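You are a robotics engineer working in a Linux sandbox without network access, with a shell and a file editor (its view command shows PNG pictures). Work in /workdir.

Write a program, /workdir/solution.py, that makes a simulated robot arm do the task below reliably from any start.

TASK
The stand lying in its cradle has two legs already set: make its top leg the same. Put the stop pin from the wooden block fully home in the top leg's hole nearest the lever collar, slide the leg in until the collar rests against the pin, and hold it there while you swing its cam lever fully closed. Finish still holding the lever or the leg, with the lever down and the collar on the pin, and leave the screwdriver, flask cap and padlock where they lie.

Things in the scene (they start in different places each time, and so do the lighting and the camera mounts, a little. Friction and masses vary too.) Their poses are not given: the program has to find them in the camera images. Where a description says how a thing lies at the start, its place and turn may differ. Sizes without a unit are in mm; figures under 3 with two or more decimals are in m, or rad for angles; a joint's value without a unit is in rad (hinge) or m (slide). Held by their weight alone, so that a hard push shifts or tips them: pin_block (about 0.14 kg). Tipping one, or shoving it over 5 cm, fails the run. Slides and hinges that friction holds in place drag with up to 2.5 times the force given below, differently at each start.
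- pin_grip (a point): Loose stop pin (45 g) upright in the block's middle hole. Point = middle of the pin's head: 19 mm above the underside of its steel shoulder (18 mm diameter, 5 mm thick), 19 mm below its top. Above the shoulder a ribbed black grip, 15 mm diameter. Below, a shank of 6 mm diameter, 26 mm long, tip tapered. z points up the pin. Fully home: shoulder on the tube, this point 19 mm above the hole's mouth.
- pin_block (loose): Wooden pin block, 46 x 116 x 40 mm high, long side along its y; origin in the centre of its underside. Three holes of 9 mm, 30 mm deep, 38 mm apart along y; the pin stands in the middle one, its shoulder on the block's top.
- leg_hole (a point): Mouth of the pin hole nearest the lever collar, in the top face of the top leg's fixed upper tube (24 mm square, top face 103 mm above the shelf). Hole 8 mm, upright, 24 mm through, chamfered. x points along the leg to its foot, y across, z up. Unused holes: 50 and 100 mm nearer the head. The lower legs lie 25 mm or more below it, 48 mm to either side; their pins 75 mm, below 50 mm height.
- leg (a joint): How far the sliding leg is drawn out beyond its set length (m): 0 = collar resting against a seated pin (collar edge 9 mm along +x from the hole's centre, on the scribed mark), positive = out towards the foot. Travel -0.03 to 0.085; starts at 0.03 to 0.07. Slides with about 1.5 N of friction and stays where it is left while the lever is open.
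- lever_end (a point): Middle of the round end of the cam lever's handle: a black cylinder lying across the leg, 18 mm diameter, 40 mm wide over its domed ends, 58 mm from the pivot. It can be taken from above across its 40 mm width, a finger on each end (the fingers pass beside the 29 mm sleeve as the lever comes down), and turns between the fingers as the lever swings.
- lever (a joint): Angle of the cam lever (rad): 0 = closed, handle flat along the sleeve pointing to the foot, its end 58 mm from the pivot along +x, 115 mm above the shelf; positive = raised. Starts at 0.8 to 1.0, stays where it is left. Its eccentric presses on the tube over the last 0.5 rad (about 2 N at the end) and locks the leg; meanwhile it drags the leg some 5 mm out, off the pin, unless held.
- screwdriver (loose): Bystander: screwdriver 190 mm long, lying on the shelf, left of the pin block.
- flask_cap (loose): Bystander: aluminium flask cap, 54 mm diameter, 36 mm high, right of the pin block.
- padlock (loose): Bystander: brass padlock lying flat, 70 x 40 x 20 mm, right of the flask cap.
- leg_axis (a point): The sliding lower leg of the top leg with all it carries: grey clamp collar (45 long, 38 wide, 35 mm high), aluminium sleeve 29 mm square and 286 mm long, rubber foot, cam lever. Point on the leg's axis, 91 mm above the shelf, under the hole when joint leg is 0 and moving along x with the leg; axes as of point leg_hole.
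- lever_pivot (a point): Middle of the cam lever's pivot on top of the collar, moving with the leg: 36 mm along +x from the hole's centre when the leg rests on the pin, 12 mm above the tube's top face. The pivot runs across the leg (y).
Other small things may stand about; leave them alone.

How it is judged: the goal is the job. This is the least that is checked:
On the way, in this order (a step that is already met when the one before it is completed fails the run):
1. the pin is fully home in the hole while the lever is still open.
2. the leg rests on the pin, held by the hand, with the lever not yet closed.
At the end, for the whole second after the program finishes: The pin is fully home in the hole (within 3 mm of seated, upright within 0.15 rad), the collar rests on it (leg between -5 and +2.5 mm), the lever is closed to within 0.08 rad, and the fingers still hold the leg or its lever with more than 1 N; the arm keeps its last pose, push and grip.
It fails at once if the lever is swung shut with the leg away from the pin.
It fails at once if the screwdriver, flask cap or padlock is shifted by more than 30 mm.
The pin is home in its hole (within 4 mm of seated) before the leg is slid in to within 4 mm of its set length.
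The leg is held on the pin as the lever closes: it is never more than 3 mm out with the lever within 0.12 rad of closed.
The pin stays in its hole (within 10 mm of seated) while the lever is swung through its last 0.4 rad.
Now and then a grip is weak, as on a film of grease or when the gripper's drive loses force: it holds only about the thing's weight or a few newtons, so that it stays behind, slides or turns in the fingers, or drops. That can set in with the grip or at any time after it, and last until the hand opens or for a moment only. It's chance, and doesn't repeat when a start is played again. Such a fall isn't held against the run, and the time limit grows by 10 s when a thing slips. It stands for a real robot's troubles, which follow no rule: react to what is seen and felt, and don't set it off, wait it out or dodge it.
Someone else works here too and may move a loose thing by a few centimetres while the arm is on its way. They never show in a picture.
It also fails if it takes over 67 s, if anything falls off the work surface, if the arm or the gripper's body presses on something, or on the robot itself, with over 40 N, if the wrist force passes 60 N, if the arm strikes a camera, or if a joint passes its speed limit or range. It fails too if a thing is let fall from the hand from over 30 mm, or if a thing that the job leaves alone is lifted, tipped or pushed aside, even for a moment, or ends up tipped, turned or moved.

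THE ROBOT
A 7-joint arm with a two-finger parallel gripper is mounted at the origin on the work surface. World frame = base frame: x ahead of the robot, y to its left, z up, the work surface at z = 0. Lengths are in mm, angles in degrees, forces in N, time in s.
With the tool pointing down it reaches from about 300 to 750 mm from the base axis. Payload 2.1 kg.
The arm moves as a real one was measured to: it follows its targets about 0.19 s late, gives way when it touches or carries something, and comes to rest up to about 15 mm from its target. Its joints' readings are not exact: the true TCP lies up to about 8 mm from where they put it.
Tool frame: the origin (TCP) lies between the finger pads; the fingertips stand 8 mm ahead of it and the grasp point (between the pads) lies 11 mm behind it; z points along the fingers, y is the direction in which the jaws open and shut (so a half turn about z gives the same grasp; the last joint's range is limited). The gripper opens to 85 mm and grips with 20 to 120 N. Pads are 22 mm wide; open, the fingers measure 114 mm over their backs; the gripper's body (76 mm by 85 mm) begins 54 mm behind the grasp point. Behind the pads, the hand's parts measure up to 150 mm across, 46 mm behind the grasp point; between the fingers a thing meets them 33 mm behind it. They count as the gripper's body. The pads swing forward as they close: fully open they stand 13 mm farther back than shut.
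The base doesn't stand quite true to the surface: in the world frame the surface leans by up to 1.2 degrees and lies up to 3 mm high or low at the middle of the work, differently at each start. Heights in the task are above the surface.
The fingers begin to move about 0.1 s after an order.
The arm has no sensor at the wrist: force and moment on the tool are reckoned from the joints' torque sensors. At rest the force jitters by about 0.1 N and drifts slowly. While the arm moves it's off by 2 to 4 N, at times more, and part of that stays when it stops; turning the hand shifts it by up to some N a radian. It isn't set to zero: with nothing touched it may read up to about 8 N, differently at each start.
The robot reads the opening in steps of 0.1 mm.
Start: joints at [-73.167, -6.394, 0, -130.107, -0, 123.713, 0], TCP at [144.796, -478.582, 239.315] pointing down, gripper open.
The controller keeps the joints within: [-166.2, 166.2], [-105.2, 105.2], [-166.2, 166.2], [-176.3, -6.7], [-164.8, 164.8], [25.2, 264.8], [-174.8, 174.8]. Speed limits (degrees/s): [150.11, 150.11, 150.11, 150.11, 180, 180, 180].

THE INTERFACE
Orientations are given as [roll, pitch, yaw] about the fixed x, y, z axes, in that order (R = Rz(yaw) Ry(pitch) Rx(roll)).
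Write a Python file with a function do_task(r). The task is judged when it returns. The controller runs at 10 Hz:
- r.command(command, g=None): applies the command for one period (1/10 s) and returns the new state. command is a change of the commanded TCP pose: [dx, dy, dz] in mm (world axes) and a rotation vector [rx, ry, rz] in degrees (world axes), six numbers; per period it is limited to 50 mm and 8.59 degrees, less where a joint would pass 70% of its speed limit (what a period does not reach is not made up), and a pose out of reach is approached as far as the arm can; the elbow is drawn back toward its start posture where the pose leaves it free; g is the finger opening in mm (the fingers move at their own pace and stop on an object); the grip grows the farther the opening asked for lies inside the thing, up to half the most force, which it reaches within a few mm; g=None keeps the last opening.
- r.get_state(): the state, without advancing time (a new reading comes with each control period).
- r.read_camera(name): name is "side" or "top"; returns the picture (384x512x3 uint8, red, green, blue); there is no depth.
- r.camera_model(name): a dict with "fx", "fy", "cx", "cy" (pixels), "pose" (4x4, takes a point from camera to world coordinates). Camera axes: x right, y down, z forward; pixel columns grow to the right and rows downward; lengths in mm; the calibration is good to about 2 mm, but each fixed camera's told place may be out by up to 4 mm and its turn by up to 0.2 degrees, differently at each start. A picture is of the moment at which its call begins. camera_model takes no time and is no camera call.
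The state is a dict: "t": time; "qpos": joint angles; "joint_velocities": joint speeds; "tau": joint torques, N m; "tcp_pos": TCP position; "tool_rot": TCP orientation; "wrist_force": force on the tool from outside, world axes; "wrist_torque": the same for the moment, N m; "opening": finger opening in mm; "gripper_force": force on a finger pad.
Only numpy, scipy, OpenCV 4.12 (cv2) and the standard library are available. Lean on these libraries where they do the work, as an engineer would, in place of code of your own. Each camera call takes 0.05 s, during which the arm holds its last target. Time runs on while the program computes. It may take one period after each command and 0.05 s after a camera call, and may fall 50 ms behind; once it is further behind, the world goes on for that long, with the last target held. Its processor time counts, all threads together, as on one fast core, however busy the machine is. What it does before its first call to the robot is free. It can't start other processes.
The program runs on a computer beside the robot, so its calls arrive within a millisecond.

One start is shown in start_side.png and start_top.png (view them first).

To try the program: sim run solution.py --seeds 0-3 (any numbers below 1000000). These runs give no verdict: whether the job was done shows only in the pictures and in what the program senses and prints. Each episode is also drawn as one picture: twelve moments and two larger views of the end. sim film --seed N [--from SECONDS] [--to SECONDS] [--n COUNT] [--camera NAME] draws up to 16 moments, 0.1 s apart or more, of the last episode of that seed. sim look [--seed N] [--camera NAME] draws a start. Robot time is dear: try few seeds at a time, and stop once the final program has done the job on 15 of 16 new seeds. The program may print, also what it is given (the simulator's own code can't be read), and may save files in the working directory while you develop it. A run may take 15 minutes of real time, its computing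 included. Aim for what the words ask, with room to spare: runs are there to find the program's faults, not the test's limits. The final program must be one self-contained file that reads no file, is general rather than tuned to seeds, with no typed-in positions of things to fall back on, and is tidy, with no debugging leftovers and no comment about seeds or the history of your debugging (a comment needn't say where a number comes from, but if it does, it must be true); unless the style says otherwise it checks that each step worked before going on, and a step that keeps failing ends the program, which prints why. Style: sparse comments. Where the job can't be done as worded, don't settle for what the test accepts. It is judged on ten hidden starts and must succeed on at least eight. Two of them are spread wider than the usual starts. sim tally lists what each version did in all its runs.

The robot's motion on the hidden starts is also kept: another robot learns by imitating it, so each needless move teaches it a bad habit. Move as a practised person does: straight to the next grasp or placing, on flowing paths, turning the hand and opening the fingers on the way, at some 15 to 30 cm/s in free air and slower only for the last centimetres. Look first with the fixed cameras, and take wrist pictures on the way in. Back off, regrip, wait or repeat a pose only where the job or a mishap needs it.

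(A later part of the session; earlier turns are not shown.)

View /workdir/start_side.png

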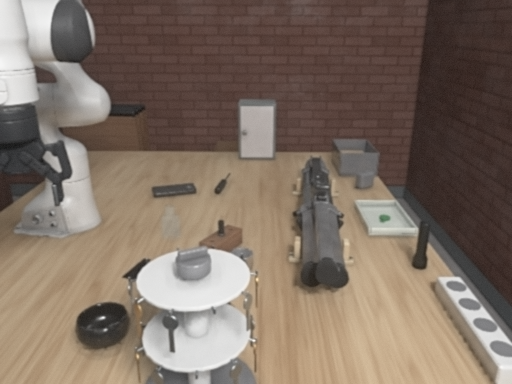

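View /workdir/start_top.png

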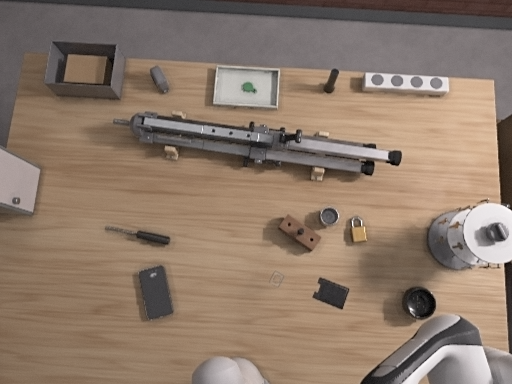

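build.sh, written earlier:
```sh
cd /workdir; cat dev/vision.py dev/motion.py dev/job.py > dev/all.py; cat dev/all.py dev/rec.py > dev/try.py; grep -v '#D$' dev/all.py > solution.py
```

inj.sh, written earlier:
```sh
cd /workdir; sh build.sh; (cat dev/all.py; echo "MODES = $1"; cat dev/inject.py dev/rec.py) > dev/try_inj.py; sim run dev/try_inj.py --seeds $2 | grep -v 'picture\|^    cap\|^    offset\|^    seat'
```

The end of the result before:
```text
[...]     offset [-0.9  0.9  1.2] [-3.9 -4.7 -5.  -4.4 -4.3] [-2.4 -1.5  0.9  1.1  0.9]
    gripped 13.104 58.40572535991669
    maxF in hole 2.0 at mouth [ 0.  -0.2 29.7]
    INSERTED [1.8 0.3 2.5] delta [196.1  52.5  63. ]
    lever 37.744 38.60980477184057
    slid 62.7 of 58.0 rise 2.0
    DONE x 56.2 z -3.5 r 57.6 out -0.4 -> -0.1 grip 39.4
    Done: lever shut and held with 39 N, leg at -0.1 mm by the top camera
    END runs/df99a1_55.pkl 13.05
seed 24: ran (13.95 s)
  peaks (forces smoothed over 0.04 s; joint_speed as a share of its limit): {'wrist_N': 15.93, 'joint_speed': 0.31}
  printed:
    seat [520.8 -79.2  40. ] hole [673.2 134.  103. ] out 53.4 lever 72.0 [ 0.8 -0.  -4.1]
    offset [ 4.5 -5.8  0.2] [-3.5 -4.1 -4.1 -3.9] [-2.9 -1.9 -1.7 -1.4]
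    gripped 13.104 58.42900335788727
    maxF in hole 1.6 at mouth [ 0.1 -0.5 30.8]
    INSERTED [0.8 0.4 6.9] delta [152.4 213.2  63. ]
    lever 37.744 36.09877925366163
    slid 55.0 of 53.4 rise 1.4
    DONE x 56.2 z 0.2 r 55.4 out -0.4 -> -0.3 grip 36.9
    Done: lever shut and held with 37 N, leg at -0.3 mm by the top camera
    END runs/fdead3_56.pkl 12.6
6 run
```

```bash
cd /workdir && cat build.sh && cat solution.py
```

```bash
cd /workdir && sim tally | tail -40
```

```text
cd /workdir; cat dev/vision.py dev/motion.py dev/job.py > dev/all.py; cat dev/all.py dev/rec.py > dev/try.py; grep -v '#D$' dev/all.py > solution.py
"""Set the stand's top leg: stop pin in, leg slid onto the pin, cam lever closed."""
import itertools

import cv2
import numpy as np
from scipy import ndimage
from scipy.interpolate import BSpline
from scipy.spatial.transform import Rotation

EX, EY, UP = np.eye(3)
BLOCK_TOP, TUBE_TOP, SLEEVE_TOP, LEG_AXIS, PIVOT_Z = 40.0, 103.0, 105.5, 91.0, 115.0
PIVOT_X, LEVER_LENGTH, LEVER_START = 36.0, 58.0, 0.9
SLEEVE_END = 332.5   # from the hole to the rubber foot, with the leg at its set length
PIN_HEAD, PIN_SHANK = 38.0, 26.0
PIN_LYING = 8.5      # height of the pin's axis when it lies on the table
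WRIST_CAP = 341.0    # behind the TCP


class Failure(Exception):
    pass


def unit(v):
    return v / np.linalg.norm(v)


def flat(v):
    return v * [1, 1, 0]


def heading(angle):
    return np.array([np.cos(angle), np.sin(angle), 0.0])


# ---------------------------------------------------------------- vision

class Camera:
    def __init__(self, r, name):
        self.r, self.name = r, name
        model = r.camera_model(name)
        pose = np.asarray(model["pose"], float)
        self.rot, self.pos = pose[:3, :3], pose[:3, 3]
        self.f = np.array([model["fx"], model["fy"]])
        self.c = np.array([model["cx"], model["cy"]])

    def read(self):
        return np.asarray(self.r.read_camera(self.name), np.float32)

    def project(self, points):
        local = (points - self.pos) @ self.rot
        return local[..., :2] / local[..., 2:] * self.f + self.c

    def sample(self, image, points):
        uv = self.project(points).astype(np.float32).reshape(-1, points.shape[-2], 2)
        values = cv2.remap(image, uv, None, cv2.INTER_CUBIC, borderMode=cv2.BORDER_REPLICATE)
        return values.reshape(points.shape[:-1] + image.shape[2:])

    def patch(self, image, origin, u, us, v, vs):
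        """The image as it falls on a plane: rows along u, columns along v."""
        return self.sample(image, origin + us[:, None, None] * u + vs[:, None] * v)

    def onto(self, point, z):
        """The point at height z that lies on the same ray."""
        return self.pos + (point - self.pos) * (z - self.pos[2]) / (point[2] - self.pos[2])

    def facing(self, point):
        """Level directions at a point: to the right in the picture, and away from the camera."""
        away = unit(flat(point - self.pos))
        return np.cross(away, UP), away


def brightness(image):
    return image.mean(-1)


def warmth(image):
    """High on wood, lit or shaded, and near zero on metal and black plastic."""
    return (image[..., 0] - image[..., 2]) / (brightness(image) + 10)


def redness(image):
    return (image[..., 0] - image[..., 1]) / (brightness(image) + 10)


def peak(values, *axes):
    """Coordinates of an array's maximum, interpolated between the samples."""
    index = np.unravel_index(np.argmax(values), values.shape)
    found = []
    for k, axis in enumerate(axes):
        line, i = values[index[:k] + (slice(None),) + index[k + 1:]], index[k]
        fraction = 0.0
        if 0 < i < len(line) - 1:
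            fraction = 0.5 * (line[i + 1] - line[i - 1]) / (2 * line[i] - line[i - 1] - line[i + 1] + 1e-9)
        found.append(axis[i] + fraction * (axis[1] - axis[0]))
    return found


def hole_pairs(cam, grey, centre, reach, spacing):
    """All ordered pairs of small dark spots a given distance apart, level with centre."""
    xs, ys = (np.arange(-half, half, 1.5) for half in reach)
    plane = cv2.GaussianBlur(cam.patch(grey, centre, EX, xs, EY, ys), (0, 0), 1.2)
    filled = cv2.morphologyEx(plane, cv2.MORPH_CLOSE, cv2.getStructuringElement(cv2.MORPH_ELLIPSE, (9, 9)))
    depth = (filled - plane) / (filled + 20)
    i, j = np.nonzero((depth == cv2.dilate(depth, np.ones((7, 7)))) & (depth > 0.1))
    spots = centre + xs[i, None] * EX + ys[j, None] * EY
    a, b = np.nonzero(abs(np.linalg.norm(spots[:, None] - spots, axis=2) - spacing) < 4.5)
    return spots[a], spots[b]


def hole_contrast(cam, grey, points):
    ring = np.array([8 * heading(a) for a in np.arange(8) * np.pi / 4])
    values = cam.sample(grey, points[:, None] + np.vstack([np.zeros(3), ring]))
    rim = np.sort(values[:, 1:], axis=1)[:, 1]
    return np.clip((rim - values[:, 0]) / (rim + 20), 0, None)


def hole_centre(cam, grey, point):
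    steps = np.arange(-8, 8.1, 0.5)
    grid = np.stack(np.meshgrid(steps, steps, [0.0], indexing="ij"), -1)[:, :, 0]
    radius = np.linalg.norm(grid, axis=2)
    for _ in range(3):
        values = cam.sample(grey, point + grid)
        weight = np.clip(0.92 * np.median(values[(radius > 6.5) & (radius < 8)]) - values, 0, None) * (radius < 6.5)
        point = point + np.tensordot(weight, grid) / (weight.sum() + 1e-6)
    return point


class Stand:
    """The top leg as the top camera sees it: pin hole, axes, how far it is out, lever end."""

    def __init__(self, cam, image):
        grey, warm = brightness(image), warmth(image)
        near, far = hole_pairs(cam, grey, np.array([550, 0, TUBE_TOP]), (330, 520), 100)
        if not len(near):
            raise Failure("the stand is not in sight")
        line = near[:, None] + np.arange(-2.5, 3.8, 0.1)[:, None] * (near - far)[:, None]
        metal = (cam.sample(warm, line) < 0.17).mean(1)
        holes = np.array([near, (near + far) / 2, far])
        score = np.sort([hole_contrast(cam, grey, h) for h in holes], axis=0)[:2].mean(0) * metal ** 6
        if score.max() < 0.1:
            raise Failure("the top leg's holes are not in sight")
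        holes = np.array([hole_centre(cam, grey, h) for h in holes[:, score.argmax()]])
        middle = holes.mean(0)
        self.lay_axes(middle, holes[0])
        self.lay_axes(middle, self.find_foot(cam, grey))
        self.out = self.drawn_out(cam, grey)
        if not 10 < self.out < 100:
            raise Failure("the top leg's foot is not where it can be")
        self.lever = self.find_lever(cam, image)

    def lay_axes(self, middle_hole, toward):
        self.along = unit(flat(toward - middle_hole))
        self.across = np.cross(UP, self.along)
        self.hole = middle_hole + 50 * self.along

    def drawn_out(self, cam, grey):
        """How far the leg is out, from where the bright sleeve enters the black foot."""
        xs = np.arange(280, 470.0)
        strip = cam.patch(grey, self.point(0, SLEEVE_TOP), self.along, xs, self.across, np.arange(-9, 10.0))
        profile = np.log(np.median(strip, axis=1) + 20)
        coarse, fine = (-ndimage.gaussian_filter1d(profile, sigma, order=1) for sigma in (8, 1.5))
        first = xs[np.argmax(coarse > 0.7 * coarse.max())]
        edge, = peak(fine * (abs(xs - first - 6) < 9), xs)
        return edge - SLEEVE_END

    def find_foot(self, cam, grey):
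        origin, ys = self.point(SLEEVE_END + self.drawn_out(cam, grey) + 28, LEG_AXIS), np.arange(-50, 51.0)
        profile = np.log(cam.patch(grey, origin, self.along, np.arange(-4, 5.0), self.across, ys).mean(0) + 20)
        slope = ndimage.gaussian_filter1d(profile, 1.5, order=1)
        left, = peak(-slope * (abs(ys + 21) < 12), ys)
        right, = peak(slope * (abs(ys - 21) < 12), ys)
        return origin + (left + right) / 2 * self.across

    def find_lever(self, cam, image):
        """The lever's end: going toward the foot, the last thing that stands out from the plain sleeve."""
        height = PIVOT_Z + LEVER_LENGTH * np.sin(LEVER_START)
        expected = self.out + PIVOT_X + LEVER_LENGTH * np.cos(LEVER_START)
        xs = np.arange(-20, 40.0)
        plane = cam.patch(image, self.point(expected, height), self.along, xs, self.across, np.arange(-16, 17.0))
        differs = np.minimum(abs(plane - np.median(plane[xs > 22], axis=0)).mean(2), 35).mean(1)
        shifts = np.arange(-11, 12.0)
        fit = [differs[abs(xs - x - 2) <= 5].mean() - differs[abs(xs - x - 12) <= 3].mean() for x in shifts]
        shift, = peak(np.array(fit), shifts)
        return self.point(expected + shift, height)

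    def hole_filled(self, cam, grey, before):
        """Whether something now stands in the hole."""
        now, then = (cam.patch(g, self.point(0, TUBE_TOP), UP, np.arange(10, 30.0), self.along, np.arange(-5, 6.0))
                     for g in (grey, before))
        return (abs(now - then) / (then + 20)).mean() > 0.15

    def clearance(self, points):
        """Least sideways gap between the points and the stand."""
        x, y, z = (points - self.hole) @ self.along, (points - self.hole) @ self.across, points[:, 2]
        by_lever = abs(x - (self.lever - self.hole) @ self.along + 15) < 50
        width = np.select([z < 80, z < 112, by_lever & (z < 180)], [48, 19, 20], -100)
        return (abs(y) - width).min()

    def point(self, x, z):
        return flat(self.hole) + x * self.along + z * UP


def find_block(cam, image):
    """Mouth of the block's middle hole and the block's long axis, or None."""
    grey, red = brightness(image), redness(image)
    a, b = hole_pairs(cam, grey, np.array([480, 0, BLOCK_TOP]), (280, 420), 76)
    if not len(a):
        return None
    axis = (a - b) / 76

    def tint(spots):
        offsets = np.array(spots) @ np.stack([axis, np.cross(UP, axis)], axis=1)
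        return cam.sample(red, ((a + b) / 2)[:, None] + offsets)

    inside = tint(list(itertools.product((-50, -25, 25, 50), (-14, 14))))
    around = np.median(tint(list(itertools.product((-80, -30, 30, 80), (-45, 45)))), axis=1)
    score = np.minimum(hole_contrast(cam, grey, a), hole_contrast(cam, grey, b))
    score *= (inside.min(1) > 0.1) & (inside.mean(1) > around)
    best = score.argmax()
    if score[best] < 0.28:
        return None
    a, b = hole_centre(cam, grey, a[best]), hole_centre(cam, grey, b[best])
    return (a + b) / 2, unit(a - b)


def box(xs, ys, zs):
    return np.array(list(itertools.product(xs, ys, zs)), float)


def cylinder(radius, z0, z1):
    return np.array([radius * heading(a) + z * UP for a in np.arange(16) * np.pi / 8 for z in (z0, z1)])


def fingertip(opening):
    """How far the fingertips stand ahead of the TCP."""
    return 8 - 57 * (1 - np.sqrt(1 - ((opening / 2 - 5) / 57) ** 2))


def finger_solids(opening):
    """The fingers as convex pieces in the tool frame."""
    h, tip = opening / 2, fingertip(opening)
    one = [box((-8, 8), (h + 4, h + 13), (tip - 46, tip - 4)),
           box((-13, 13), (h + 1, h + 29), (tip - 53, tip - 46)),
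           np.vstack([box((-13, 13), (h + 20, h + 31), [tip - 50]), box((-13, 13), (55, 67), [-92])]),
           np.vstack([box((-19, 19), (h + 1, h + 13), [tip - 51]), box((-19, 19), (7, 19), [-100])])]
    return one + [solid * [1, -1, 1] for solid in one] + [box((-30, 30), (-28, 28), (-120, -72))]


def match_outline(cam, feature, solids, anchor, window, reach):
    """Shift (right, up) of the solids' outline that best fits the feature image, and how well it fits.

    Only the window (half width, bottom, top) about the anchor is compared.
    """
    right, _ = cam.facing(anchor)
    zs, xs = np.arange(window[1], window[2] + 1.0), np.arange(-window[0], window[0] + 1.0)
    normal = np.cross(right, UP)
    mask = np.zeros((4 * len(zs), 4 * len(xs)), np.uint8)
    for solid in solids:
        rays = solid - cam.pos
        on_plane = cam.pos - anchor + rays * ((anchor - cam.pos) @ normal / (rays @ normal))[:, None]
        cells = 4 * np.c_[on_plane @ right - xs[0], on_plane[:, 2] - zs[0]] + 1.5
        cv2.fillConvexPoly(mask, cv2.convexHull(np.round(cells).astype(np.int32)), 255)
    mask = cv2.resize(mask, (len(xs), len(zs)), interpolation=cv2.INTER_AREA).astype(np.float32) / 255
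    template = cv2.GaussianBlur(mask, (0, 0), 1.0) - cv2.GaussianBlur(mask, (0, 0), 3.0)
    dx, dz = (np.arange(-n, n + 1.0) for n in reach)
    seen = cam.patch(feature, anchor, UP, np.arange(zs[0] + dz[0], zs[-1] + dz[-1] + 1),
                     right, np.arange(xs[0] + dx[0], xs[-1] + dx[-1] + 1))
    fit = cv2.matchTemplate(seen, template - template.mean(), cv2.TM_CCORR) / (template * mask).sum()
    z, x = peak(fit, dz, dx)
    return x * right + z * UP, fit.max()


def see_pin(cam, grey, seat):
    return match_outline(cam, -grey, [seat + cylinder(7, 5, PIN_HEAD)], seat, (18, -14, 50), (14, 14))


def see_hand(cam, grey, empty, pos, rot, opening):
    solids = [pos + rot.apply(s) for s in finger_solids(opening)]
    shift, fit = match_outline(cam, 1 - (grey + 10) / (empty + 10), solids, pos, (72, -24, 65), (18, 18))
    return shift + 3 * UP, fit    # the modelled outline fits a little low


def see_wrist(cam, grey, pos, rot):
    """Level shift of the round dark cap on top of the wrist from where the joints put it."""
    steps = np.arange(-16, 16.1, 1.0)
    centres = pos + rot.apply(-WRIST_CAP * UP) + steps[:, None, None] * EX + steps[:, None] * EY
    ring = np.array([heading(a) for a in np.arange(36) * np.pi / 18])
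    inside, outside = (np.log(cam.sample(grey, centres[:, :, None] + radius * ring) + 20) for radius in (30, 36))
    fit = np.clip(outside - inside, 0, 0.8).mean(2)
    return np.array(peak(fit, steps, steps) + [0]), fit.max()


def find_lying_pin(cam, image, before, block):
    """A pin that was not on the table before: middle of its shoulder's underside and the way its head points."""
    origin, xs, ys = np.array([530, 0, PIN_LYING]), np.arange(-250, 250, 1.5), np.arange(-330, 380, 1.5)
    now, then = (cam.patch(i, origin, EX, xs, EY, ys) for i in (image, before))
    darker = np.clip(1 - (brightness(now) + 10) / (brightness(then) + 10), 0, 0.6)
    greyer = np.clip(1 - warmth(now) / np.maximum(warmth(then), 0.2), 0, 1) * (warmth(then) > 0.2)
    allowed = block_gap(cam.onto(origin + xs[:, None, None] * EX + ys[:, None] * EY, BLOCK_TOP), *block) > 0
    change = darker + greyer
    blobs = (cv2.GaussianBlur(change, (0, 0), 3) - cv2.GaussianBlur(change, (0, 0), 9)) * allowed
    rows, columns = (slice(max(i - 50, 0), i + 50) for i in np.unravel_index(blobs.argmax(), blobs.shape))
    darker, greyer, xs, ys = darker[rows, columns], greyer[rows, columns], xs[rows], ys[columns]
    steps = np.arange(-45, 45.1, 1.5)
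    best = (0.0, None, None)
    for angle in np.radians(np.arange(0, 360, 4)):
        axis = heading(angle)
        u, v = (steps[:, None] * d[0] + steps * d[1] for d in (axis, np.cross(UP, axis)))
        grip, shank = (u > 5) & (u < PIN_HEAD) & (abs(v) < 7), (u < 5) & (u > -24) & (abs(v) < np.where(u > 0, 9, 3))
        fit = 0
        for seen, shape in ((darker, grip), (0.6 * greyer, grip | shank)):
            shape = shape.astype(np.float32)
            fit = fit + cv2.filter2D(seen, -1, shape - cv2.GaussianBlur(shape, (0, 0), 4)) / grip.sum()
        if fit.max() > best[0]:
            x, y = peak(fit, xs, ys)
            best = fit.max(), origin + x * EX + y * EY, axis
    return best[1:] if best[0] > 0.09 else None


def block_gap(points, seat, axis):
    """Level distance of points from the block; negative over it."""
< truncated lines 323-657 >
... # ---- putting it in the hole

    def insert_pin(self, shoulder, rot):
        """Carry the pin over and put it home. False if it is lost on the way."""
        arm, stand = self.arm, self.stand
        home = stand.hole + self.offset - rot.apply(shoulder)
        upright = rot.apply(UP)[2] < -0.99
        way = np.linspace(flat(arm.ref), flat(home), 30)
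        direct = upright and np.linalg.norm(way - flat(stand.lever), axis=1).min() > 45
        high = (home[2] + PIN_SHANK + (65 if direct else 95)) * UP
        if not self.lower_pin([arm.ref + 40 * UP, flat(arm.ref) + high, flat(home) + high], home, rot):
            return False
        if upright and arm.pos[2] - home[2] < 12:
            self.offset = self.offset + np.clip(arm.pos - home, -4, 7)
            return True
        for _ in range(4):
            if arm.pos[2] - home[2] > 18 and not self.feel_for_hole():
                break
            play = self.side_play()
            if arm.opening < 10:
                return False
            if max(play) < 4.5:
                return True
            if min(play) < 0.5 * max(play):    # free on one side only: the pin has gone down beside the tube
                home = flat(arm.pos) + home[2] * UP - np.sign(play[0] - play[1]) * 15 * stand.across
                if not self.lower_pin([arm.ref + 75 * UP], home, rot):
                    return False
            elif not self.feel_for_hole():
                break
        if arm.opening < 10:
            return False
        raise Failure("the pin does not find its hole")

    def lower_pin(self, path, home, rot):
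        """Along the path and then straight down until something stops the pin. False if it slips out."""
        arm, mouth = self.arm, home[2] + PIN_SHANK

        def free():
            return arm.pos[2] > mouth + (3 if np.linalg.norm(arm.velocity) > 15 else 30)

        for left in arm.follow(path + [home + (PIN_SHANK + 45) * UP, home - 25 * UP], rot, speed=250, slow=67,
                               end_speed=35, turn=(0.2, 0.7), free=free):
            if arm.opening < 10:
                return False
            if left < 80 and arm.stopped(-UP, 9):
                break
        arm.hold()
        return True

    def feel_for_hole(self):
        """Slide the pin's tip over the tube in a widening spiral until it drops, then press it down."""
        arm, stand = self.arm, self.stand
        centre, sag, angle, radius = arm.pos.copy(), arm.sag.copy(), 0.0, 2.0
        while arm.pos[2] > centre[2] - 2.5:
            if radius > 12 or arm.opening < 10:
                return False
            angle += 2.4 / radius
            radius = 2 + 0.5 * angle
            spot = centre + radius * np.cos(angle) * stand.along + min(radius, 9) * np.sin(angle) * stand.across
            arm.step(flat(spot) + arm.pos[2] * UP, learn=(0.4, 0.4, 0), push=0.5 * flat(spot - arm.pos) - 4 * UP)
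        arm.sag = sag
        arm.press_down(50, 35, 9)
        return True

    def side_play(self):
        """How far the pin gives to either side of the leg. In its hole it hardly does."""
        arm, centre, play = self.arm, self.arm.pos.copy(), []
        for side in (self.stand.across, -self.stand.across):
            for reach in (3, 6, 9, 11, 11):
                arm.step(centre + reach * side, learn=False, push=-2 * UP)
            play.append((arm.pos - centre) @ side)
            arm.step(centre + 4 * side, learn=False)
        for _ in range(2):
            arm.step(centre, learn=False, push=-4 * UP)
        arm.hold()
        return play

    # ---- after losing it

    def recover_pin(self):
        """Find the pin and take it again; returns what take_pin does, or IN_HOLE."""
        arm = self.arm
        clear = max(self.seat[2] + self.offset[2] + 85 - arm.ref[2], 5)
        arm.move([arm.ref + 0.2 * arm.twist[:3] + clear * UP], g=PIN_OPENING)
        if self.pin_in_place(brightness(self.side.read())):
            return self.take_pin()
        for _ in range(3):
            arm.move([flat(arm.ref) + 260 * UP, self.lookout[0]], self.lookout[1], PIN_OPENING, turn=(0.2, 1))
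            image, side_grey = self.top.read(), brightness(self.side.read())
            block = find_block(self.top, image) or (self.seat, self.block_axis)
            if see_pin(self.side, side_grey, block[0])[1] > max(0.6 * self.pin_contrast, PIN_VISIBLE):
                self.note_block(block, side_grey)
                return self.take_pin()
            self.seat, self.block_axis = block
            if self.stand.hole_filled(self.top, brightness(image), brightness(self.first_top)):
                return IN_HOLE
            lying = find_lying_pin(self.top, image, self.first_top, block)
            if lying is None:
                raise Failure("the pin fell and is not to be seen on the open table")
            if hold := self.take_lying_pin(*lying):
                return hold
        raise Failure("the fallen pin could not be picked up")

    def room(self, shoulder, axis, lean, gap, at=19):
        """A grasp on a lying pin with the hand leaning toward its head, and the least gap round that hand."""
        fingers = -np.cos(lean) * UP - np.sin(lean) * axis
        rot = hand(np.cross(UP, axis), fingers)
        tcp = flat(shoulder) + at * axis + (11 * np.sin(lean) + 1) * UP - fingertip(TABLE_OPENING) * fingers
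        body = [cylinder(43, -70, -130), cylinder(55, -180, -260)]
        points = tcp + rot.apply(np.vstack(finger_solids(TABLE_OPENING) + body))
        low = points[points[:, 2] < 48]
        return tcp, rot, min(self.stand.clearance(points), gap(low).min(), block_gap(low, self.seat, self.block_axis).min())

    def grasp_on_table(self, tcp, rot):
        """Come down along the fingers until they touch the table, and close. Returns the table's height and the grasp."""
        arm, above, back = self.arm, tcp + self.offset + 16 * UP, -rot.apply(UP)
        path = [flat(above + 60 * back) + 270 * UP, above + 40 * back, above]
        arm.move(path, rot, TABLE_OPENING, slow=8, turn=(0.3, 0.75))
        arm.step(above)
        arm.press_down(40, 14, 5)
        table = (arm.pos + arm.rot.apply(box((-11, 11), [0], [fingertip(arm.opening)])))[:, 2].min()
        arm.step(arm.ref + 2 * UP, learn=False)
        return table, self.grip_pin()

    def take_lying_pin(self, shoulder, axis):
        """Take the pin with a leaning hand, which can then hold it upright. Without room for that, lay it out better."""
        arm, stand, gap = self.arm, self.stand, clutter_gap(self.top, self.first_top)
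        tcp, rot, room = self.room(shoulder, axis, LEAN, gap)
        pin_axis = unit(axis - 0.045 * UP)    # it lies on its wider shoulder, head low
        # At the hole the hand leans toward the stand's head or toward the robot, away from the lever.
        to_robot = -np.sign(stand.hole @ stand.across) * stand.across
        leans = [-np.cos(a) * stand.along + np.sin(a) * to_robot for a in np.radians([0, 30, 60, 90])]
        rightings = [Rotation.align_vectors([UP, lean], [pin_axis, UP], [np.inf, 1])[0] for lean in leans]
        plans = []
        for grasp, righting in itertools.product([rot, rot * turned(180)] if room > 4 else [], rightings):
            poses = self.way_to(tcp, grasp) + [(tcp + 150 * UP, grasp), (stand.hole + 110 * UP, righting * grasp)]
            plans.append((joint_travel(arm.q, poses), grasp, righting))
        travel, grasp, righting = min(plans, key=lambda plan: plan[0], default=(np.inf, None, None))
        if travel == np.inf:
            return self.lay_out(shoulder, axis, gap)
        table, met = self.grasp_on_table(tcp, grasp)
        if met is None or arm.opening < 11:
            return None
        return self.pin_in_hand(flat(shoulder + self.offset) + (table + PIN_LYING) * UP, met), righting * arm.rot

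    def lay_out(self, shoulder, axis, gap):
        """Move the lying pin to the nearest spot and heading that leave room for a leaning hand."""
        arm = self.arm
        at = max((19, 30, 8, -14), key=lambda at: min(self.room(shoulder, axis, 0, gap, at)[2], 6))
        tcp, upright, room = self.room(shoulder, axis, 0, gap, at)
        if room < 1:
            raise Failure("the pin fell where the fingers cannot reach it")
        shifts = sorted(box(range(-100, 151, 25), range(-150, 151, 25), [0]), key=np.linalg.norm)
        for shift, turn in itertools.product(shifts, (0, 45, -45, 90, -90, 135, -135)):
            spot, way = shoulder + shift, turned(turn).apply(axis)
            tip = spot - 25 * way
            if (not (turn or shift.any()) or np.linalg.norm(spot) < 430 or abs(way @ unit(spot)) > 0.5
                    or min(gap(tip[None])[0], block_gap(tip, self.seat, self.block_axis)) < 15
                    or any(self.room(spot, way, lean, gap)[2] < 15 for lean in (LEAN, 0))):
                continue
            goal = self.room(spot, way, 0, gap, at)[0]
            rot = self.easiest([upright, upright * turned(180)], tcp, lambda rot: [(goal, turned(turn) * rot)])
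            if rot is not None:
                break
        else:
            raise Failure("there is no room on the table to lay the fallen pin out")
        if self.grasp_on_table(tcp, rot)[1] is not None:
            down = arm.pos + goal - tcp
            path = [arm.ref + 90 * UP, down + 90 * UP, down + 8 * UP]
            arm.move(path, turned(turn) * rot, speed=200, slow=8, turn=(0.25, 0.75))
            arm.press_down(25, 14, 5)
            arm.let_go(TABLE_OPENING, 25)
        return None

    # ---- the leg and its lever

    def set_leg(self):
        arm, stand = self.arm, self.stand
        # The point the TCP swings about once the leg is on the pin.
        self.pivot = stand.point(PIVOT_X, PIVOT_Z) + self.offset - LEVER_DEPTH * UP
        self.angle, self.out, self.set_length = LEVER_START, stand.out, None
        lever = stand.lever + self.offset - LEVER_DEPTH * UP
        rot = self.easiest([hand(stand.across), hand(-stand.across)], lever)
        if rot is None:
            raise Failure("the arm cannot reach the lever")
        arm.hold()
        arm.let_go(LEVER_OPENING, 22)
        if (rot * arm.rot.inv()).magnitude() < 0.5 and abs((arm.ref - lever) @ stand.across) < 10:
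            arm.move([arm.ref + 25 * UP, lever + 8 * UP - 35 * stand.along, lever], rot, speed=170, slow=4)
        else:
            arm.move([flat(arm.ref) + (lever[2] + 105) * UP, lever + 90 * UP, lever], rot, speed=200, slow=4, turn=(0.15, 0.8))
        for _ in range(5):
            if self.grip_lever() and self.slide_in() and self.swing_shut():
                return
            self.return_to_lever()
        raise Failure("the lever keeps slipping from the fingers")

    def arc(self, angle):
        return LEVER_LENGTH * (np.cos(max(angle, 0)) * self.stand.along + np.sin(angle) * UP)

    def held_angle(self):
        reach = self.arm.pos - self.pivot
        return np.clip(np.arctan2(reach[2], reach @ self.stand.along), 0, 1.25)

    def look_at_foot(self):
        self.out = self.stand.drawn_out(self.top, brightness(self.top.read()))
        if self.out < -9:
            raise Failure("the leg went past its set length: the pin is not in its hole")

    def off_the_pin(self):
        return self.set_length is None or self.out > self.set_length + 2

    def grip_lever(self):
        """A moderate grip, so that the lever's end can turn between the pads."""
        arm = self.arm
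        arm.squeeze(41, LEVER_GRIP)
        if arm.grip < 28:
            arm.squeeze(41, LEVER_GRIP - 1.2)
        return arm.grip > FIRM

    def slide_in(self):
        """Push the leg in by its lever until the pin stops it. False if the grip gives way."""
        arm, along = self.arm, self.stand.along
        if not self.off_the_pin():
            return True
        if self.angle < 0.55:    # the cam bites already: free it first
            arm.hold()
            centre = arm.pos - self.arc(self.angle)
            arm.move([centre + self.arc(a) for a in np.linspace(self.angle, 0.85, 4)[1:]], speed=50, free=lambda: False)
            self.angle = self.held_angle()
        arm.hold()
        start, x, v, gone = arm.pos.copy(), 0.0, 0.0, 0.0
        while not arm.stopped(-along, 10 if gone > self.out - 7 else 25):
            v = min(v + 35, 110, 35 + max(self.out - 4 - x, 0) / 0.35)
            x += 0.1 * v
            # Pressing down as well aims the push through the pivot, so the lever keeps its angle.
            down = np.tan(self.angle) * (2 + 0.4 * np.clip(-arm.held_back @ along, 0, 15))
            arm.step(start - x * along, learn=False, push=-2 * along - down * UP)
            gone = (start - arm.pos) @ along
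            if arm.grip < FIRM or gone > self.out + 13 or x > self.out + 60:
                return False
        arm.hold()
        self.look_at_foot()
        if self.out > 6 or (self.set_length is not None and self.off_the_pin()):
            return False
        self.set_length = self.out
        return True

    def swing_shut(self):
        """Press the lever down while pushing the leg on to the pin. False if the grip gives way."""
        arm, along = self.arm, self.stand.along
        arm.hold()
        angle = self.held_angle()
        centre, farthest, v = arm.pos - self.arc(angle), -np.inf, 0.0
        for _ in range(45):
            v = min(v + 0.025, 0.07)
            angle = max(angle - v, -0.35)
            arm.step(centre + self.arc(angle), learn=False, push=-HOLDING * along - 10 * UP)
            farthest = max(farthest, arm.pos @ along)
            if arm.grip < FIRM or arm.pos @ along < farthest - 2 or np.linalg.norm(arm.pos - centre) < LEVER_LENGTH - 7:
                return False
            self.angle = self.held_angle()
            if angle < -0.1 and arm.velocity[2] > -5:
                break
        if abs(arm.pos[2] - self.pivot[2]) > 9:
            return False
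        arm.hold()
        for ease in (5, 2, 2):
            arm.step(arm.ref, learn=False, push=-ease * (along + UP))
        self.look_at_foot()
        return arm.grip > FIRM and not self.off_the_pin()

    def return_to_lever(self):
        """After a slip: open, see where the leg has got to, and put the fingers round the lever's end again."""
        arm, stand = self.arm, self.stand
        arm.hold()
        arm.let_go(56, 46)
        self.look_at_foot()
        if self.set_length is None:
            lever = stand.lever + self.offset - LEVER_DEPTH * UP + (self.out - stand.out) * stand.along
        else:
            lever = self.pivot + self.arc(self.angle) + (self.out - self.set_length) * stand.along
        if np.linalg.norm(lever - arm.pos) > 2:
            arm.move([lever], speed=80, slow=4)


def do_task(r):
    try:
        job = Job(r)
        job.run()
    except Failure as why:
        print("Stopped:", why)
    else:
        print(f"Done: lever shut and held with {job.arm.grip:.0f} N, leg at {job.out:+.1f} mm by the top camera")
```

```text
versions 1-4: 8 runs
version 5, dev/try.py: 4 runs, on seeds 1-4; peak wrist force 19 N, highest fall 0 mm, largest shift of a thing to be left alone 2 mm
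version 6, dev/try.py: 4 runs, on seeds 4-7; peak wrist force 20 N, highest fall 0 mm, largest shift of a thing to be left alone 2 mm
version 7, dev/try.py: 4 runs, on seeds 8-11; peak wrist force 20 N, highest fall 0 mm, largest shift of a thing to be left alone 3 mm
version 8, dev/try.py: 8 runs, on seeds 10,12-18; peak wrist force 20 N, highest fall 0 mm, largest shift of a thing to be left alone 2 mm
version 9, dev/try_inj.py: 6 runs, on seeds 12-14,16-18; peak wrist force 18 N, highest fall 14 mm, largest shift of a thing to be left alone 46 mm
version 10, dev/try_inj.py: 6 runs, on seeds 12-14,16-18; peak wrist force 20 N, highest fall 86 mm, largest shift of a thing to be left alone 45 mm
version 11, dev/try_inj.py: 4 runs, on seeds 2,10,12-13; peak wrist force 63 N, highest fall 47 mm, largest shift of a thing to be left alone 2 mm
version 12, dev/try_inj.py: 2 runs, on seeds 10,12; peak wrist force 42 N, highest fall 22 mm, largest shift of a thing to be left alone 156 mm
version 13, dev/try_inj.py: 4 runs, on seeds 0-1,10,12; peak wrist force 18 N, highest fall 32 mm, largest shift of a thing to be left alone 2 mm
version 14, dev/try_inj.py: 3 runs, on seeds 1,10,12; peak wrist force 21 N, highest fall 39 mm, largest shift of a thing to be left alone 1 mm
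version 15, dev/try_inj.py: 2 runs, on seeds 10,12; peak wrist force 19 N, highest fall 0 mm, largest shift of a thing to be left alone 39 mm
version 16, dev/try.py: 6 runs, on seeds 19-24; peak wrist force 20 N, highest fall 0 mm, largest shift of a thing to be left alone 3 mm
The program as it stands hasn't run.
```

```bash
cd /workdir && sed -n 320,660p solution.py
```

```bash
cd /workdir && cat inj.sh dev/rec.py; grep -n '#D$' dev/all.py; sim --help
```

```text
def block_gap(points, seat, axis):
    """Level distance of points from the block; negative over it."""
    return np.maximum(abs((points - seat) @ axis) - 58, abs((points - seat) @ np.cross(UP, axis)) - 23)


def clutter_gap(cam, image):
    """A function that gives the level distance from points to the nearest thing that is not bare table."""
    origin, steps = np.array([500, 0, 10]), np.arange(-450, 450, 2.0)
    plane = cv2.GaussianBlur(cam.patch(image, origin, EX, steps, EY, steps), (0, 0), 1)
    warm = warmth(plane)
    yellow = warm - 2 * redness(plane)
    bare = (warm > 0.55 * np.median(warm)) & (yellow < np.median(yellow) + 0.08)
    gap = 2 * ndimage.distance_transform_edt(bare)
    return lambda points: ndimage.map_coordinates(gap, ((points - origin)[:, :2].T - steps[0]) / 2, order=1)


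# ---------------------------------------------------------------- motion

def hand(jaws, fingers=-UP):
    """Orientation with the jaws opening along one direction and the fingers pointing along another."""
    return Rotation.from_matrix(np.column_stack([np.cross(jaws, fingers), jaws, fingers]))


def turned(degrees):
    return Rotation.from_rotvec(degrees * UP, degrees=True)


def smoothstep(u):
    u = np.clip(u, 0, 1)
    return u * u * (3 - 2 * u)


class Dynamics:
    """The arm as a mass on its controller's springs, with constants fitted to recorded moves."""

    LINKS = ((0, 0.333, 0), (0, 0, -90), (0, 0.316, 90), (0.0825, 0, 90), (-0.0825, 0.384, -90), (0, 0, 90), (0.088, 0, 90))
    FRICTION = np.array([0.73, 1.41, 1.16, 0.85, 1.72, 2.97, 0.27])
    DRAG = np.array([0.32, -1.03, -0.71, 1.04, 0.24, 0.12, -0.08])
    LOWEST = np.array([-158, -97, -158, -173, -150, 35, -160])
    HIGHEST = np.array([158, 97, 158, -35, 150, 250, 160])
    TO_SI = np.repeat([0.001, np.pi / 180], 3)

    def __init__(self, q):
        rot, pos, axes, origins = np.eye(3), np.zeros(3), [], []
        for (a, d, twist), angle in zip(self.LINKS, q):
            pos = pos + a * rot[:, 0]
            rot = rot @ Rotation.from_euler("XZ", [twist, angle], degrees=True).as_matrix()
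            pos = pos + d * rot[:, 2]
            axes.append(rot[:, 2])
            origins.append(pos)

        def lever(point):
            return np.cross(axes, point - np.array(origins)).T

        self.jac = jac = np.vstack([lever(pos + 0.2724 * axes[6]), np.transpose(axes)])
        self.mass = np.diag([1.05, 0.97, 0.72, 0.17, 0.11, 0.25, 0.05])
        for kg, point, joints in ((6, origins[3], 3), (3.3, origins[4], 4), (1.8, pos + 0.12 * axes[6], 7)):
            moved = lever(point) * (np.arange(7) < joints)
            self.mass += kg * moved.T @ moved
        self.stiffness = np.diag([144, 81, 221, 23, 97, 107, 11]) + jac.T * np.repeat([343, 10], 3) @ jac
        self.damping = np.diag([18.0, 14.1, 23.8, 5.7, 11.0, 11.1, 1.4]) + jac.T * np.repeat([28.8, 1.6], 3) @ jac

    def joint_rates(self, twist, present=np.zeros(7)):
        """Joint rates for a twist of the hand, with the elbow swinging on as at present."""
        return present + np.linalg.pinv(self.jac) @ (twist * self.TO_SI - self.jac @ present)

    def lead(self, torque):
        """How far the target must run ahead of the hand for the springs to give this torque."""
        return self.jac @ np.linalg.solve(self.stiffness, torque) / self.TO_SI

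    def motion_lead(self, rates, accelerations):
        return self.lead(self.mass @ accelerations + self.damping @ rates)

    def load_lead(self, rates, push):
        return self.lead(self.FRICTION * np.tanh(rates / 0.015) + self.DRAG + self.jac[:3].T @ push)


def difference(pos, rot, from_pos, from_rot):
    return np.r_[pos - from_pos, (rot * from_rot.inv()).as_rotvec(degrees=True)]


def joint_travel(q, poses):
    """Roughly the most that any joint turns on the way through the poses; infinite if one nears its limit."""
    start = q
    for (pos, rot), (to_pos, to_rot) in zip(poses, poses[1:]):
        for _ in range(8):
            q = q + np.degrees(Dynamics(q).joint_rates(difference(to_pos, to_rot, pos, rot) / 8))
            if (q < Dynamics.LOWEST).any() or (q > Dynamics.HIGHEST).any():
                return np.inf
    return abs(q - start).max()


class Arm:
    """Position control that allows for the arm's lag and friction and learns its sag as it goes."""

    def __init__(self, r):
        self.r = r
        self.take(r.get_state())
        self.idle_force = self.force
        self.ref, self.ref_rot = self.pos.copy(), self.rot
        self.sent, self.sent_rot = self.pos.copy(), self.rot
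        self.sag, self.load, self.twist = np.zeros((3, 6))
        self.velocity, self.held_back = np.zeros((2, 3))
        self.orders, self.period, self.fastest_joint = [], 0.1, 0.0

    def take(self, state):
        self.t, self.q, self.rates = state["t"], np.array(state["qpos"]), np.radians(state["joint_velocities"])
        self.pos = np.array(state["tcp_pos"], float)
        self.rot = Rotation.from_euler("xyz", state["tool_rot"], degrees=True)
        self.force = np.array(state["wrist_force"], float)
        self.opening, self.grip = state["opening"], state["gripper_force"]

    def step(self, ref, rot=None, g=None, learn=True, push=(0, 0, 0)):
        """One period toward a pose; learn says whether, or along which world axes, the hand is free of contact."""
        rot = self.ref_rot if rot is None else rot
        model = Dynamics(self.q)
        advance = difference(ref, rot, self.ref, self.ref_rot)
        twist = advance / self.period
        rates = model.joint_rates(twist, self.rates)
        load, self.fastest_joint = model.load_lead(rates, push), max(abs(rates).max(), 1.1 * abs(self.rates).max())
        lead = self.sag + load + model.motion_lead(rates, model.joint_rates(twist - self.twist) / self.period) - 0.4 * advance
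        self.ref, self.ref_rot, self.twist = np.array(ref, float), rot, twist
        change = difference(self.ref + lead[:3], Rotation.from_rotvec(lead[3:], degrees=True) * rot, self.sent, self.sent_rot)
        change /= max(1, np.linalg.norm(change[:3]) / 48, np.linalg.norm(change[3:]) / 8.3)
        self.sent = self.sent + change[:3]
        self.sent_rot = Rotation.from_rotvec(change[3:], degrees=True) * self.sent_rot

        t, q, rates, pos, rot, last_force = self.t, self.q, self.rates, self.pos, self.rot, self.force
        self.take(self.r.command(change, g))
        dt = self.t - t
        self.period = min(dt, 0.2)
        moved = difference(self.pos, self.rot, pos, rot)
        self.velocity = moved[:3] / dt
        self.orders = self.orders[-4:] + [(self.t - 0.1, change - load + self.load)]
        self.load = load
        times = t + dt * np.arange(0.1, 1, 0.2)
        pending = sum(c * np.exp(-np.clip(times - sent - 0.074, 0, None) / 0.047).mean() for sent, c in self.orders)
        lag = difference(self.sent, self.sent_rot, self.pos, self.rot) + moved / 2 - pending
        unexplained = lag - self.sag - load - model.motion_lead(np.radians(self.q - q) / dt, (self.rates - rates) / dt)
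        self.held_back = unexplained[:3]
        self.sag = self.sag + 0.45 * np.r_[learn * np.ones(3), 1, 1, 1] * unexplained
        if np.linalg.norm(self.sag[:3]) > 100:
            raise Failure("the arm cannot follow its path")
        if np.linalg.norm([last_force, self.force] - self.idle_force, axis=1).min() > 35:
            raise Failure("the hand is pressing on something")

    def follow(self, points, rot=None, g=None, speed=280, slow=0, end_speed=30, turn=(0, 0.75), aim=None,
               free=lambda: True):
        """Run along a smooth curve shaped by the points, yielding the distance left after each period.

        The last `slow` mm are taken at end_speed, the hand turns over the share `turn` of the way,
        aim() may shift the goal meanwhile, and free() says whether the hand is clear of contact.
        """
        v = np.linalg.norm(self.twist[:3])
        points = np.vstack([self.ref] + [self.ref + 0.15 * self.twist[:3]] * int(v > 60) + list(points))
        order = min(2, len(points) - 1)
        knots = np.r_[[0] * order, np.linspace(0, 1, len(points) - order + 1), [1] * order]
        curve = BSpline(knots, points, order)(np.linspace(0, 1, 200))
        run = np.r_[0, np.cumsum(np.linalg.norm(np.diff(curve, axis=0), axis=1))]
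        length, start_rot = run[-1] + 1e-6, self.ref_rot
        swing = np.zeros(3) if rot is None else (rot * start_rot.inv()).as_rotvec()
        speed = min(speed, 0.9 * length * (turn[1] - turn[0]) / (np.linalg.norm(swing) + 1e-6))
        done, shift = 0.0, np.zeros(3)
        while done < length:
            for_joints = v * 1.3 / self.fastest_joint if done and self.fastest_joint > 0.5 else speed
            v = min(v + 550 * self.period, speed, for_joints, end_speed + max(length - done - slow, 0) / 0.42)
            done = min(done + v * self.period, length)
            if aim:
                shift += np.clip(0.7 * (aim() - shift), -8, 8)
            ref = np.array([np.interp(done, run, c) for c in curve.T]) + shift
            share = smoothstep((done / length - turn[0]) / (turn[1] - turn[0]))
            self.step(ref, Rotation.from_rotvec(share * swing) * start_rot, g, learn=free())
            yield length - done

    def move(self, *args, **kwargs):
        for _ in self.follow(*args, **kwargs):
            pass

    def hold(self):
        """Take the hand's present place as the point to go on from."""
        self.ref, self.twist = self.pos.copy(), np.zeros(6)

    def stopped(self, direction, lag):
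        return self.held_back @ direction > lag and self.velocity @ direction < 8

    def press_down(self, depth, speed, lag):
        """Go down until something stops the hand."""
        self.hold()
        for _ in self.follow([self.pos - depth * UP], speed=speed, free=lambda: False):
            if self.stopped(-UP, lag):
                break
        self.hold()

    def squeeze(self, width, g):
        """Close on a thing of this width; returns where the hand was as the pads met it."""
        met = self.pos
        for n in range(15):
            before = self.opening
            self.step(self.ref, g=g, learn=before > width)
            if before > width:
                met = self.pos
            if n >= 1 and abs(self.opening - before) < 1.5:
                break
        return met

    def let_go(self, g, until):
        """Open the fingers to g, going on once they have passed `until`."""
        for _ in range(10):
            self.step(self.ref, g=g, learn=False)
            if self.opening > until:
                break


# ---------------------------------------------------------------- the job

PIN_OPENING, TABLE_OPENING, LEVER_OPENING, LEVER_GRIP = 40, 32, 66, 37
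GRIP_HEIGHT = 21.0    # TCP above the underside of the pin's shoulder
LEVER_DEPTH = 9.0     # TCP below the middle of the lever's end
LEAN = np.radians(40)    # of the hand from upright, for taking a lying pin
FIRM = 15.0           # pad force of a sound grip
HOLDING = 11.0        # force that keeps the collar on the pin
PIN_VISIBLE = 14.0    # least contrast of the standing pin in the side picture
IN_HOLE = "the pin has dropped into its hole"


class Job:
    def __init__(self, r):
        self.top, self.side = Camera(r, "top"), Camera(r, "side")
        self.first_top, self.empty = self.top.read(), brightness(self.side.read())
        self.stand = Stand(self.top, self.first_top)
        block = find_block(self.top, self.first_top)
        if block is None:
            raise Failure("the pin block is not in sight")
        self.note_block(block, self.empty)
        self.offset = np.zeros(3)    # from a place as the top camera gives it to the joints' reading there
        self.arm = Arm(r)
        self.lookout = self.arm.pos, self.arm.rot

    def run(self):
        hold = self.take_pin()
        for _ in range(4):
            if hold is IN_HOLE or (hold and self.insert_pin(*hold)):
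                return self.set_leg()
            hold = self.recover_pin()
        raise Failure("the pin could not be brought to its hole")

    def way_to(self, place, rot):
        """Rough poses on the way over to a place, turning the hand late."""
        arm, over = self.arm, flat(place) + 250 * UP
        return [(arm.pos, arm.rot), ((arm.pos + over) / 2, arm.rot), (over, rot), (place, rot)]

    def easiest(self, rotations, place, then=lambda rot: []):
        """Of several orientations for the hand at a place, the one the joints reach most easily, or None."""
        travel = [joint_travel(self.arm.q, self.way_to(place, rot) + then(rot)) for rot in rotations]
        return rotations[np.argmin(travel)] if min(travel) < np.inf else None

    # ---- taking the pin from its block

    def note_block(self, block, side_grey):
        self.seat, self.block_axis = block
        shift, self.pin_contrast = see_pin(self.side, side_grey, self.seat)
        self.side_shift = shift if self.pin_contrast > PIN_VISIBLE else np.zeros(3)    # between the two cameras

    def pin_in_place(self, side_grey):
        """False once the side camera shows the pin gone from where it stood."""
        shift, contrast = see_pin(self.side, side_grey, self.seat)
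        return (self.pin_contrast <= PIN_VISIBLE
                or contrast > 0.5 * self.pin_contrast and np.linalg.norm(shift - self.side_shift) < 4)

    def find_moved_block(self):
        """Look again from above, drawing the arm aside only as far as it hides the block."""
        arm = self.arm
        for _ in itertools.chain([0], arm.follow([arm.ref + 60 * UP, self.lookout[0]])):
            block = find_block(self.top, self.top.read())
            if block:
                self.note_block(block, brightness(self.side.read()))
                if self.pin_contrast > PIN_VISIBLE:
                    break
        if block is None:
            raise Failure("the pin block is not in sight")

    def pin_grasp(self):
        """Jaws square to the side camera's view, or as near to that as the stand leaves room for."""
        right, _ = self.side.facing(self.seat)
        fingers, goal = np.vstack(finger_solids(PIN_OPENING)), self.seat + GRIP_HEIGHT * UP
        options = [turned(a) * hand(-right) for a in sorted(range(-75, 76, 5), key=abs)]
        return max(options, key=lambda rot: min(self.stand.clearance(goal + rot.apply(fingers)), 7))

    def approach_pin(self):
        """Bring the open fingers round the pin, steering by both cameras. False if the block moved meanwhile."""
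        arm, start = self.arm, self.offset
        goal = self.seat + GRIP_HEIGHT * UP + start
        height = np.clip(arm.ref[2] - goal[2] + 0.3 * np.linalg.norm(flat(arm.ref - goal)), 70, 170)
        _, away = self.side.facing(self.seat)
        ray = (self.seat - self.side.pos) / ((self.seat - self.side.pos) @ away)
        sights, depth, wrist_seen = [], -start @ away, False
        for left in arm.follow([goal + height * UP, goal + 5 * UP, goal], self.pin_grasp(), PIN_OPENING,
                               slow=14, turn=(0, 0.6), aim=lambda: self.offset - start):
            if left < 75 and not wrist_seen:
                shift, fit = see_wrist(self.top, brightness(self.top.read()), arm.pos, arm.rot)
                depth, wrist_seen = (shift @ away if fit > 0.4 else depth), True
            elif left > 14:
                grey = brightness(self.side.read())
                if arm.pos[2] > goal[2] + 38 and not self.pin_in_place(grey):
                    self.find_moved_block()
                    return False
                if left < 140:
                    shift, fit = see_hand(self.side, grey, self.empty, arm.pos, arm.rot, arm.opening)
                    if fit > 0.1:
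                        sights.append(shift)
            if sights:
                self.offset = self.side_shift - np.median(sights[-4:], axis=0) - depth * ray
        return True

    def grip_pin(self):
        """Where the hand was as the pads met the pin, or None if they hold nothing."""
        arm = self.arm
        for attempt in range(3):
            met = arm.squeeze(16, 0)
            if not 3 < arm.opening < 20:
                return None
            if arm.grip > FIRM or attempt == 2:
                return met
            arm.let_go(26, 22)

    def pin_in_hand(self, shoulder, met):
        """The shoulder's place in the tool frame: centred by the jaws, otherwise where the pin stood."""
        return self.arm.rot.inv().apply(shoulder - met) * [1, 0, 1]

    def take_pin(self):
        """Returns the shoulder's place in the hand and the hand's orientation for putting the pin in, or None."""
        if not any(self.approach_pin() for _ in range(4)):
            raise Failure("the pin block does not stay still")
        met = self.grip_pin()
        return None if met is None else (self.pin_in_hand(self.seat + self.offset, met), self.arm.ref_rot)

    # ---- putting it in the hole

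    def insert_pin(self, shoulder, rot):
        """Carry the pin over and put it home. False if it is lost on the way."""
        arm, stand = self.arm, self.stand
```

```text
cd /workdir; sh build.sh; (cat dev/all.py; echo "MODES = $1"; cat dev/inject.py dev/rec.py) > dev/try_inj.py; sim run dev/try_inj.py --seeds $2 | grep -v 'picture\|^    cap\|^    offset\|^    seat'


_task = do_task
INSPECT = False
class _Rec:
    def __init__(s, r): s.r = r; s.log = []; s.last = None
    def command(s, c, g=None):
        s.last = s.r.command(c, g); s.log.append(('cmd', np.array(c), g, s.last)); return s.last
    def get_state(s):
        s.last = s.r.get_state(); return s.last
    def read_camera(s, n):
        st = s.r.get_state(); im = s.r.read_camera(n); s.log.append(('pic', n, im, st)); return im
    def camera_model(s, n): return s.r.camera_model(n)
def do_task(r):
    import pickle, hashlib, os
    np.set_printoptions(precision=1, suppress=True, linewidth=200)
    rec = _Rec(r)
    h = hashlib.md5(np.asarray(r.camera_model('top')['pose']).tobytes()).hexdigest()[:6]
    try:
        _task(rec)
        if INSPECT:
            a = Arm(rec); a.let_go(60, 55); a.move([a.ref + 120 * UP, np.array([380, -330, 280])]); a.step(a.ref); a.step(a.ref)
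            for _ in range(3): rec.read_camera('top')
            rec.read_camera('side')
    except BaseException:
        for e in [e for e in rec.log if e[0] == 'cmd'][-14:]: print(e[3]['t'], e[1], e[3]['tcp_pos'], e[3]['wrist_force'], e[3]['qpos'], e[3]['opening'])
        raise
    finally:
        k = len(os.listdir('runs')); name = f'runs/{h}_{k}.pkl'
        print('END', name, rec.last['t'])
        pickle.dump((rec.log, r.camera_model('top'), r.camera_model('side')), open(name, 'wb'))
317:    print("lying", best)  #D
558:        st = self.stand; print("seat", self.seat, "hole", st.hole, "out %.1f lever %.1f" % (st.out, (st.lever - st.hole) @ st.along - st.out), self.side_shift)  #D
588:        print("pin check", shift - self.side_shift, contrast / self.pin_contrast) if contrast < 0.7 * self.pin_contrast or np.linalg.norm(shift - self.side_shift) > 2 else 0  #D
603:        print("MOVED", arm.t, self.seat, self.side_shift, self.pin_contrast)  #D
625:                print("cap", shift, "%.2f" % fit)  #D
637:        print("offset", self.offset, np.array(sights).T[0], np.array(sights).T[2])  #D
645:            print("gripped", arm.opening, arm.grip)  #D
676:            print("INSERTED", arm.pos - home, "delta", stand.hole - self.seat)  #D
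683:            print("play", play, arm.pos - home)  #D
705:        tr = []  #D
708:            if arm.grip < FIRM and not getattr(self, 'w', 0): self.w = 1; print("WEAK pin", arm.t, left, arm.opening, arm.grip)  #D
711:            if left < 70: tr.append(np.r_[arm.pos - home, arm.force[2]])  #D
714:        print('maxF in hole %.1f' % (max([t[3] for t in tr if 12 < t[2] < 36] + [-9]) - tr[0][3]), 'at mouth', min(tr, key=lambda t: abs(t[2] - 29))[:3])  #D
722:        print("SEARCH")  #D
730:            if int(arm.t * 10) % 3 == 0: print("   s", (spot - centre)[:2], arm.pos - centre, arm.force)  #D
753:        print("LOST", arm.t, arm.pos - self.seat, arm.opening)  #D
793:        print("table", table, arm.pos - above)  #D
811:        print("room", room, [round(p[0], 0) for p in plans])  #D
824:        print("upright room", room, at)  #D
841:        print("lay", shift, turn)  #D
894:        print("lever", arm.opening, arm.grip)  #D
917:                print("SLIDE FAIL", gone, self.out, arm.grip)  #D
920:        print("slid %.1f of %.1f rise %.1f" % (gone, self.out, arm.pos[2] - start[2]))  #D
933:        tr = []  #D
939:            tr.append(np.linalg.norm(arm.pos - centre))  #D
941:                print("SWING FAIL", np.array(tr), arm.grip, self.angle)  #D
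947:            print("Z FAIL", arm.pos[2] - self.pivot[2])  #D
953:        print("DONE x %.1f z %.1f r %.1f out %.1f -> %.1f grip %.1f" % ((arm.pos - self.pivot) @ along, arm.pos[2] - self.pivot[2], tr[-1], self.set_length, self.out, arm.grip))  #D
962:        print("REGRIP out", self.out, self.angle)  #D
usage: sim [-h] {run,look,film,tally} ...

positional arguments:
  {run,look,film,tally}

options:
  -h, --help            show this help message and exit
```

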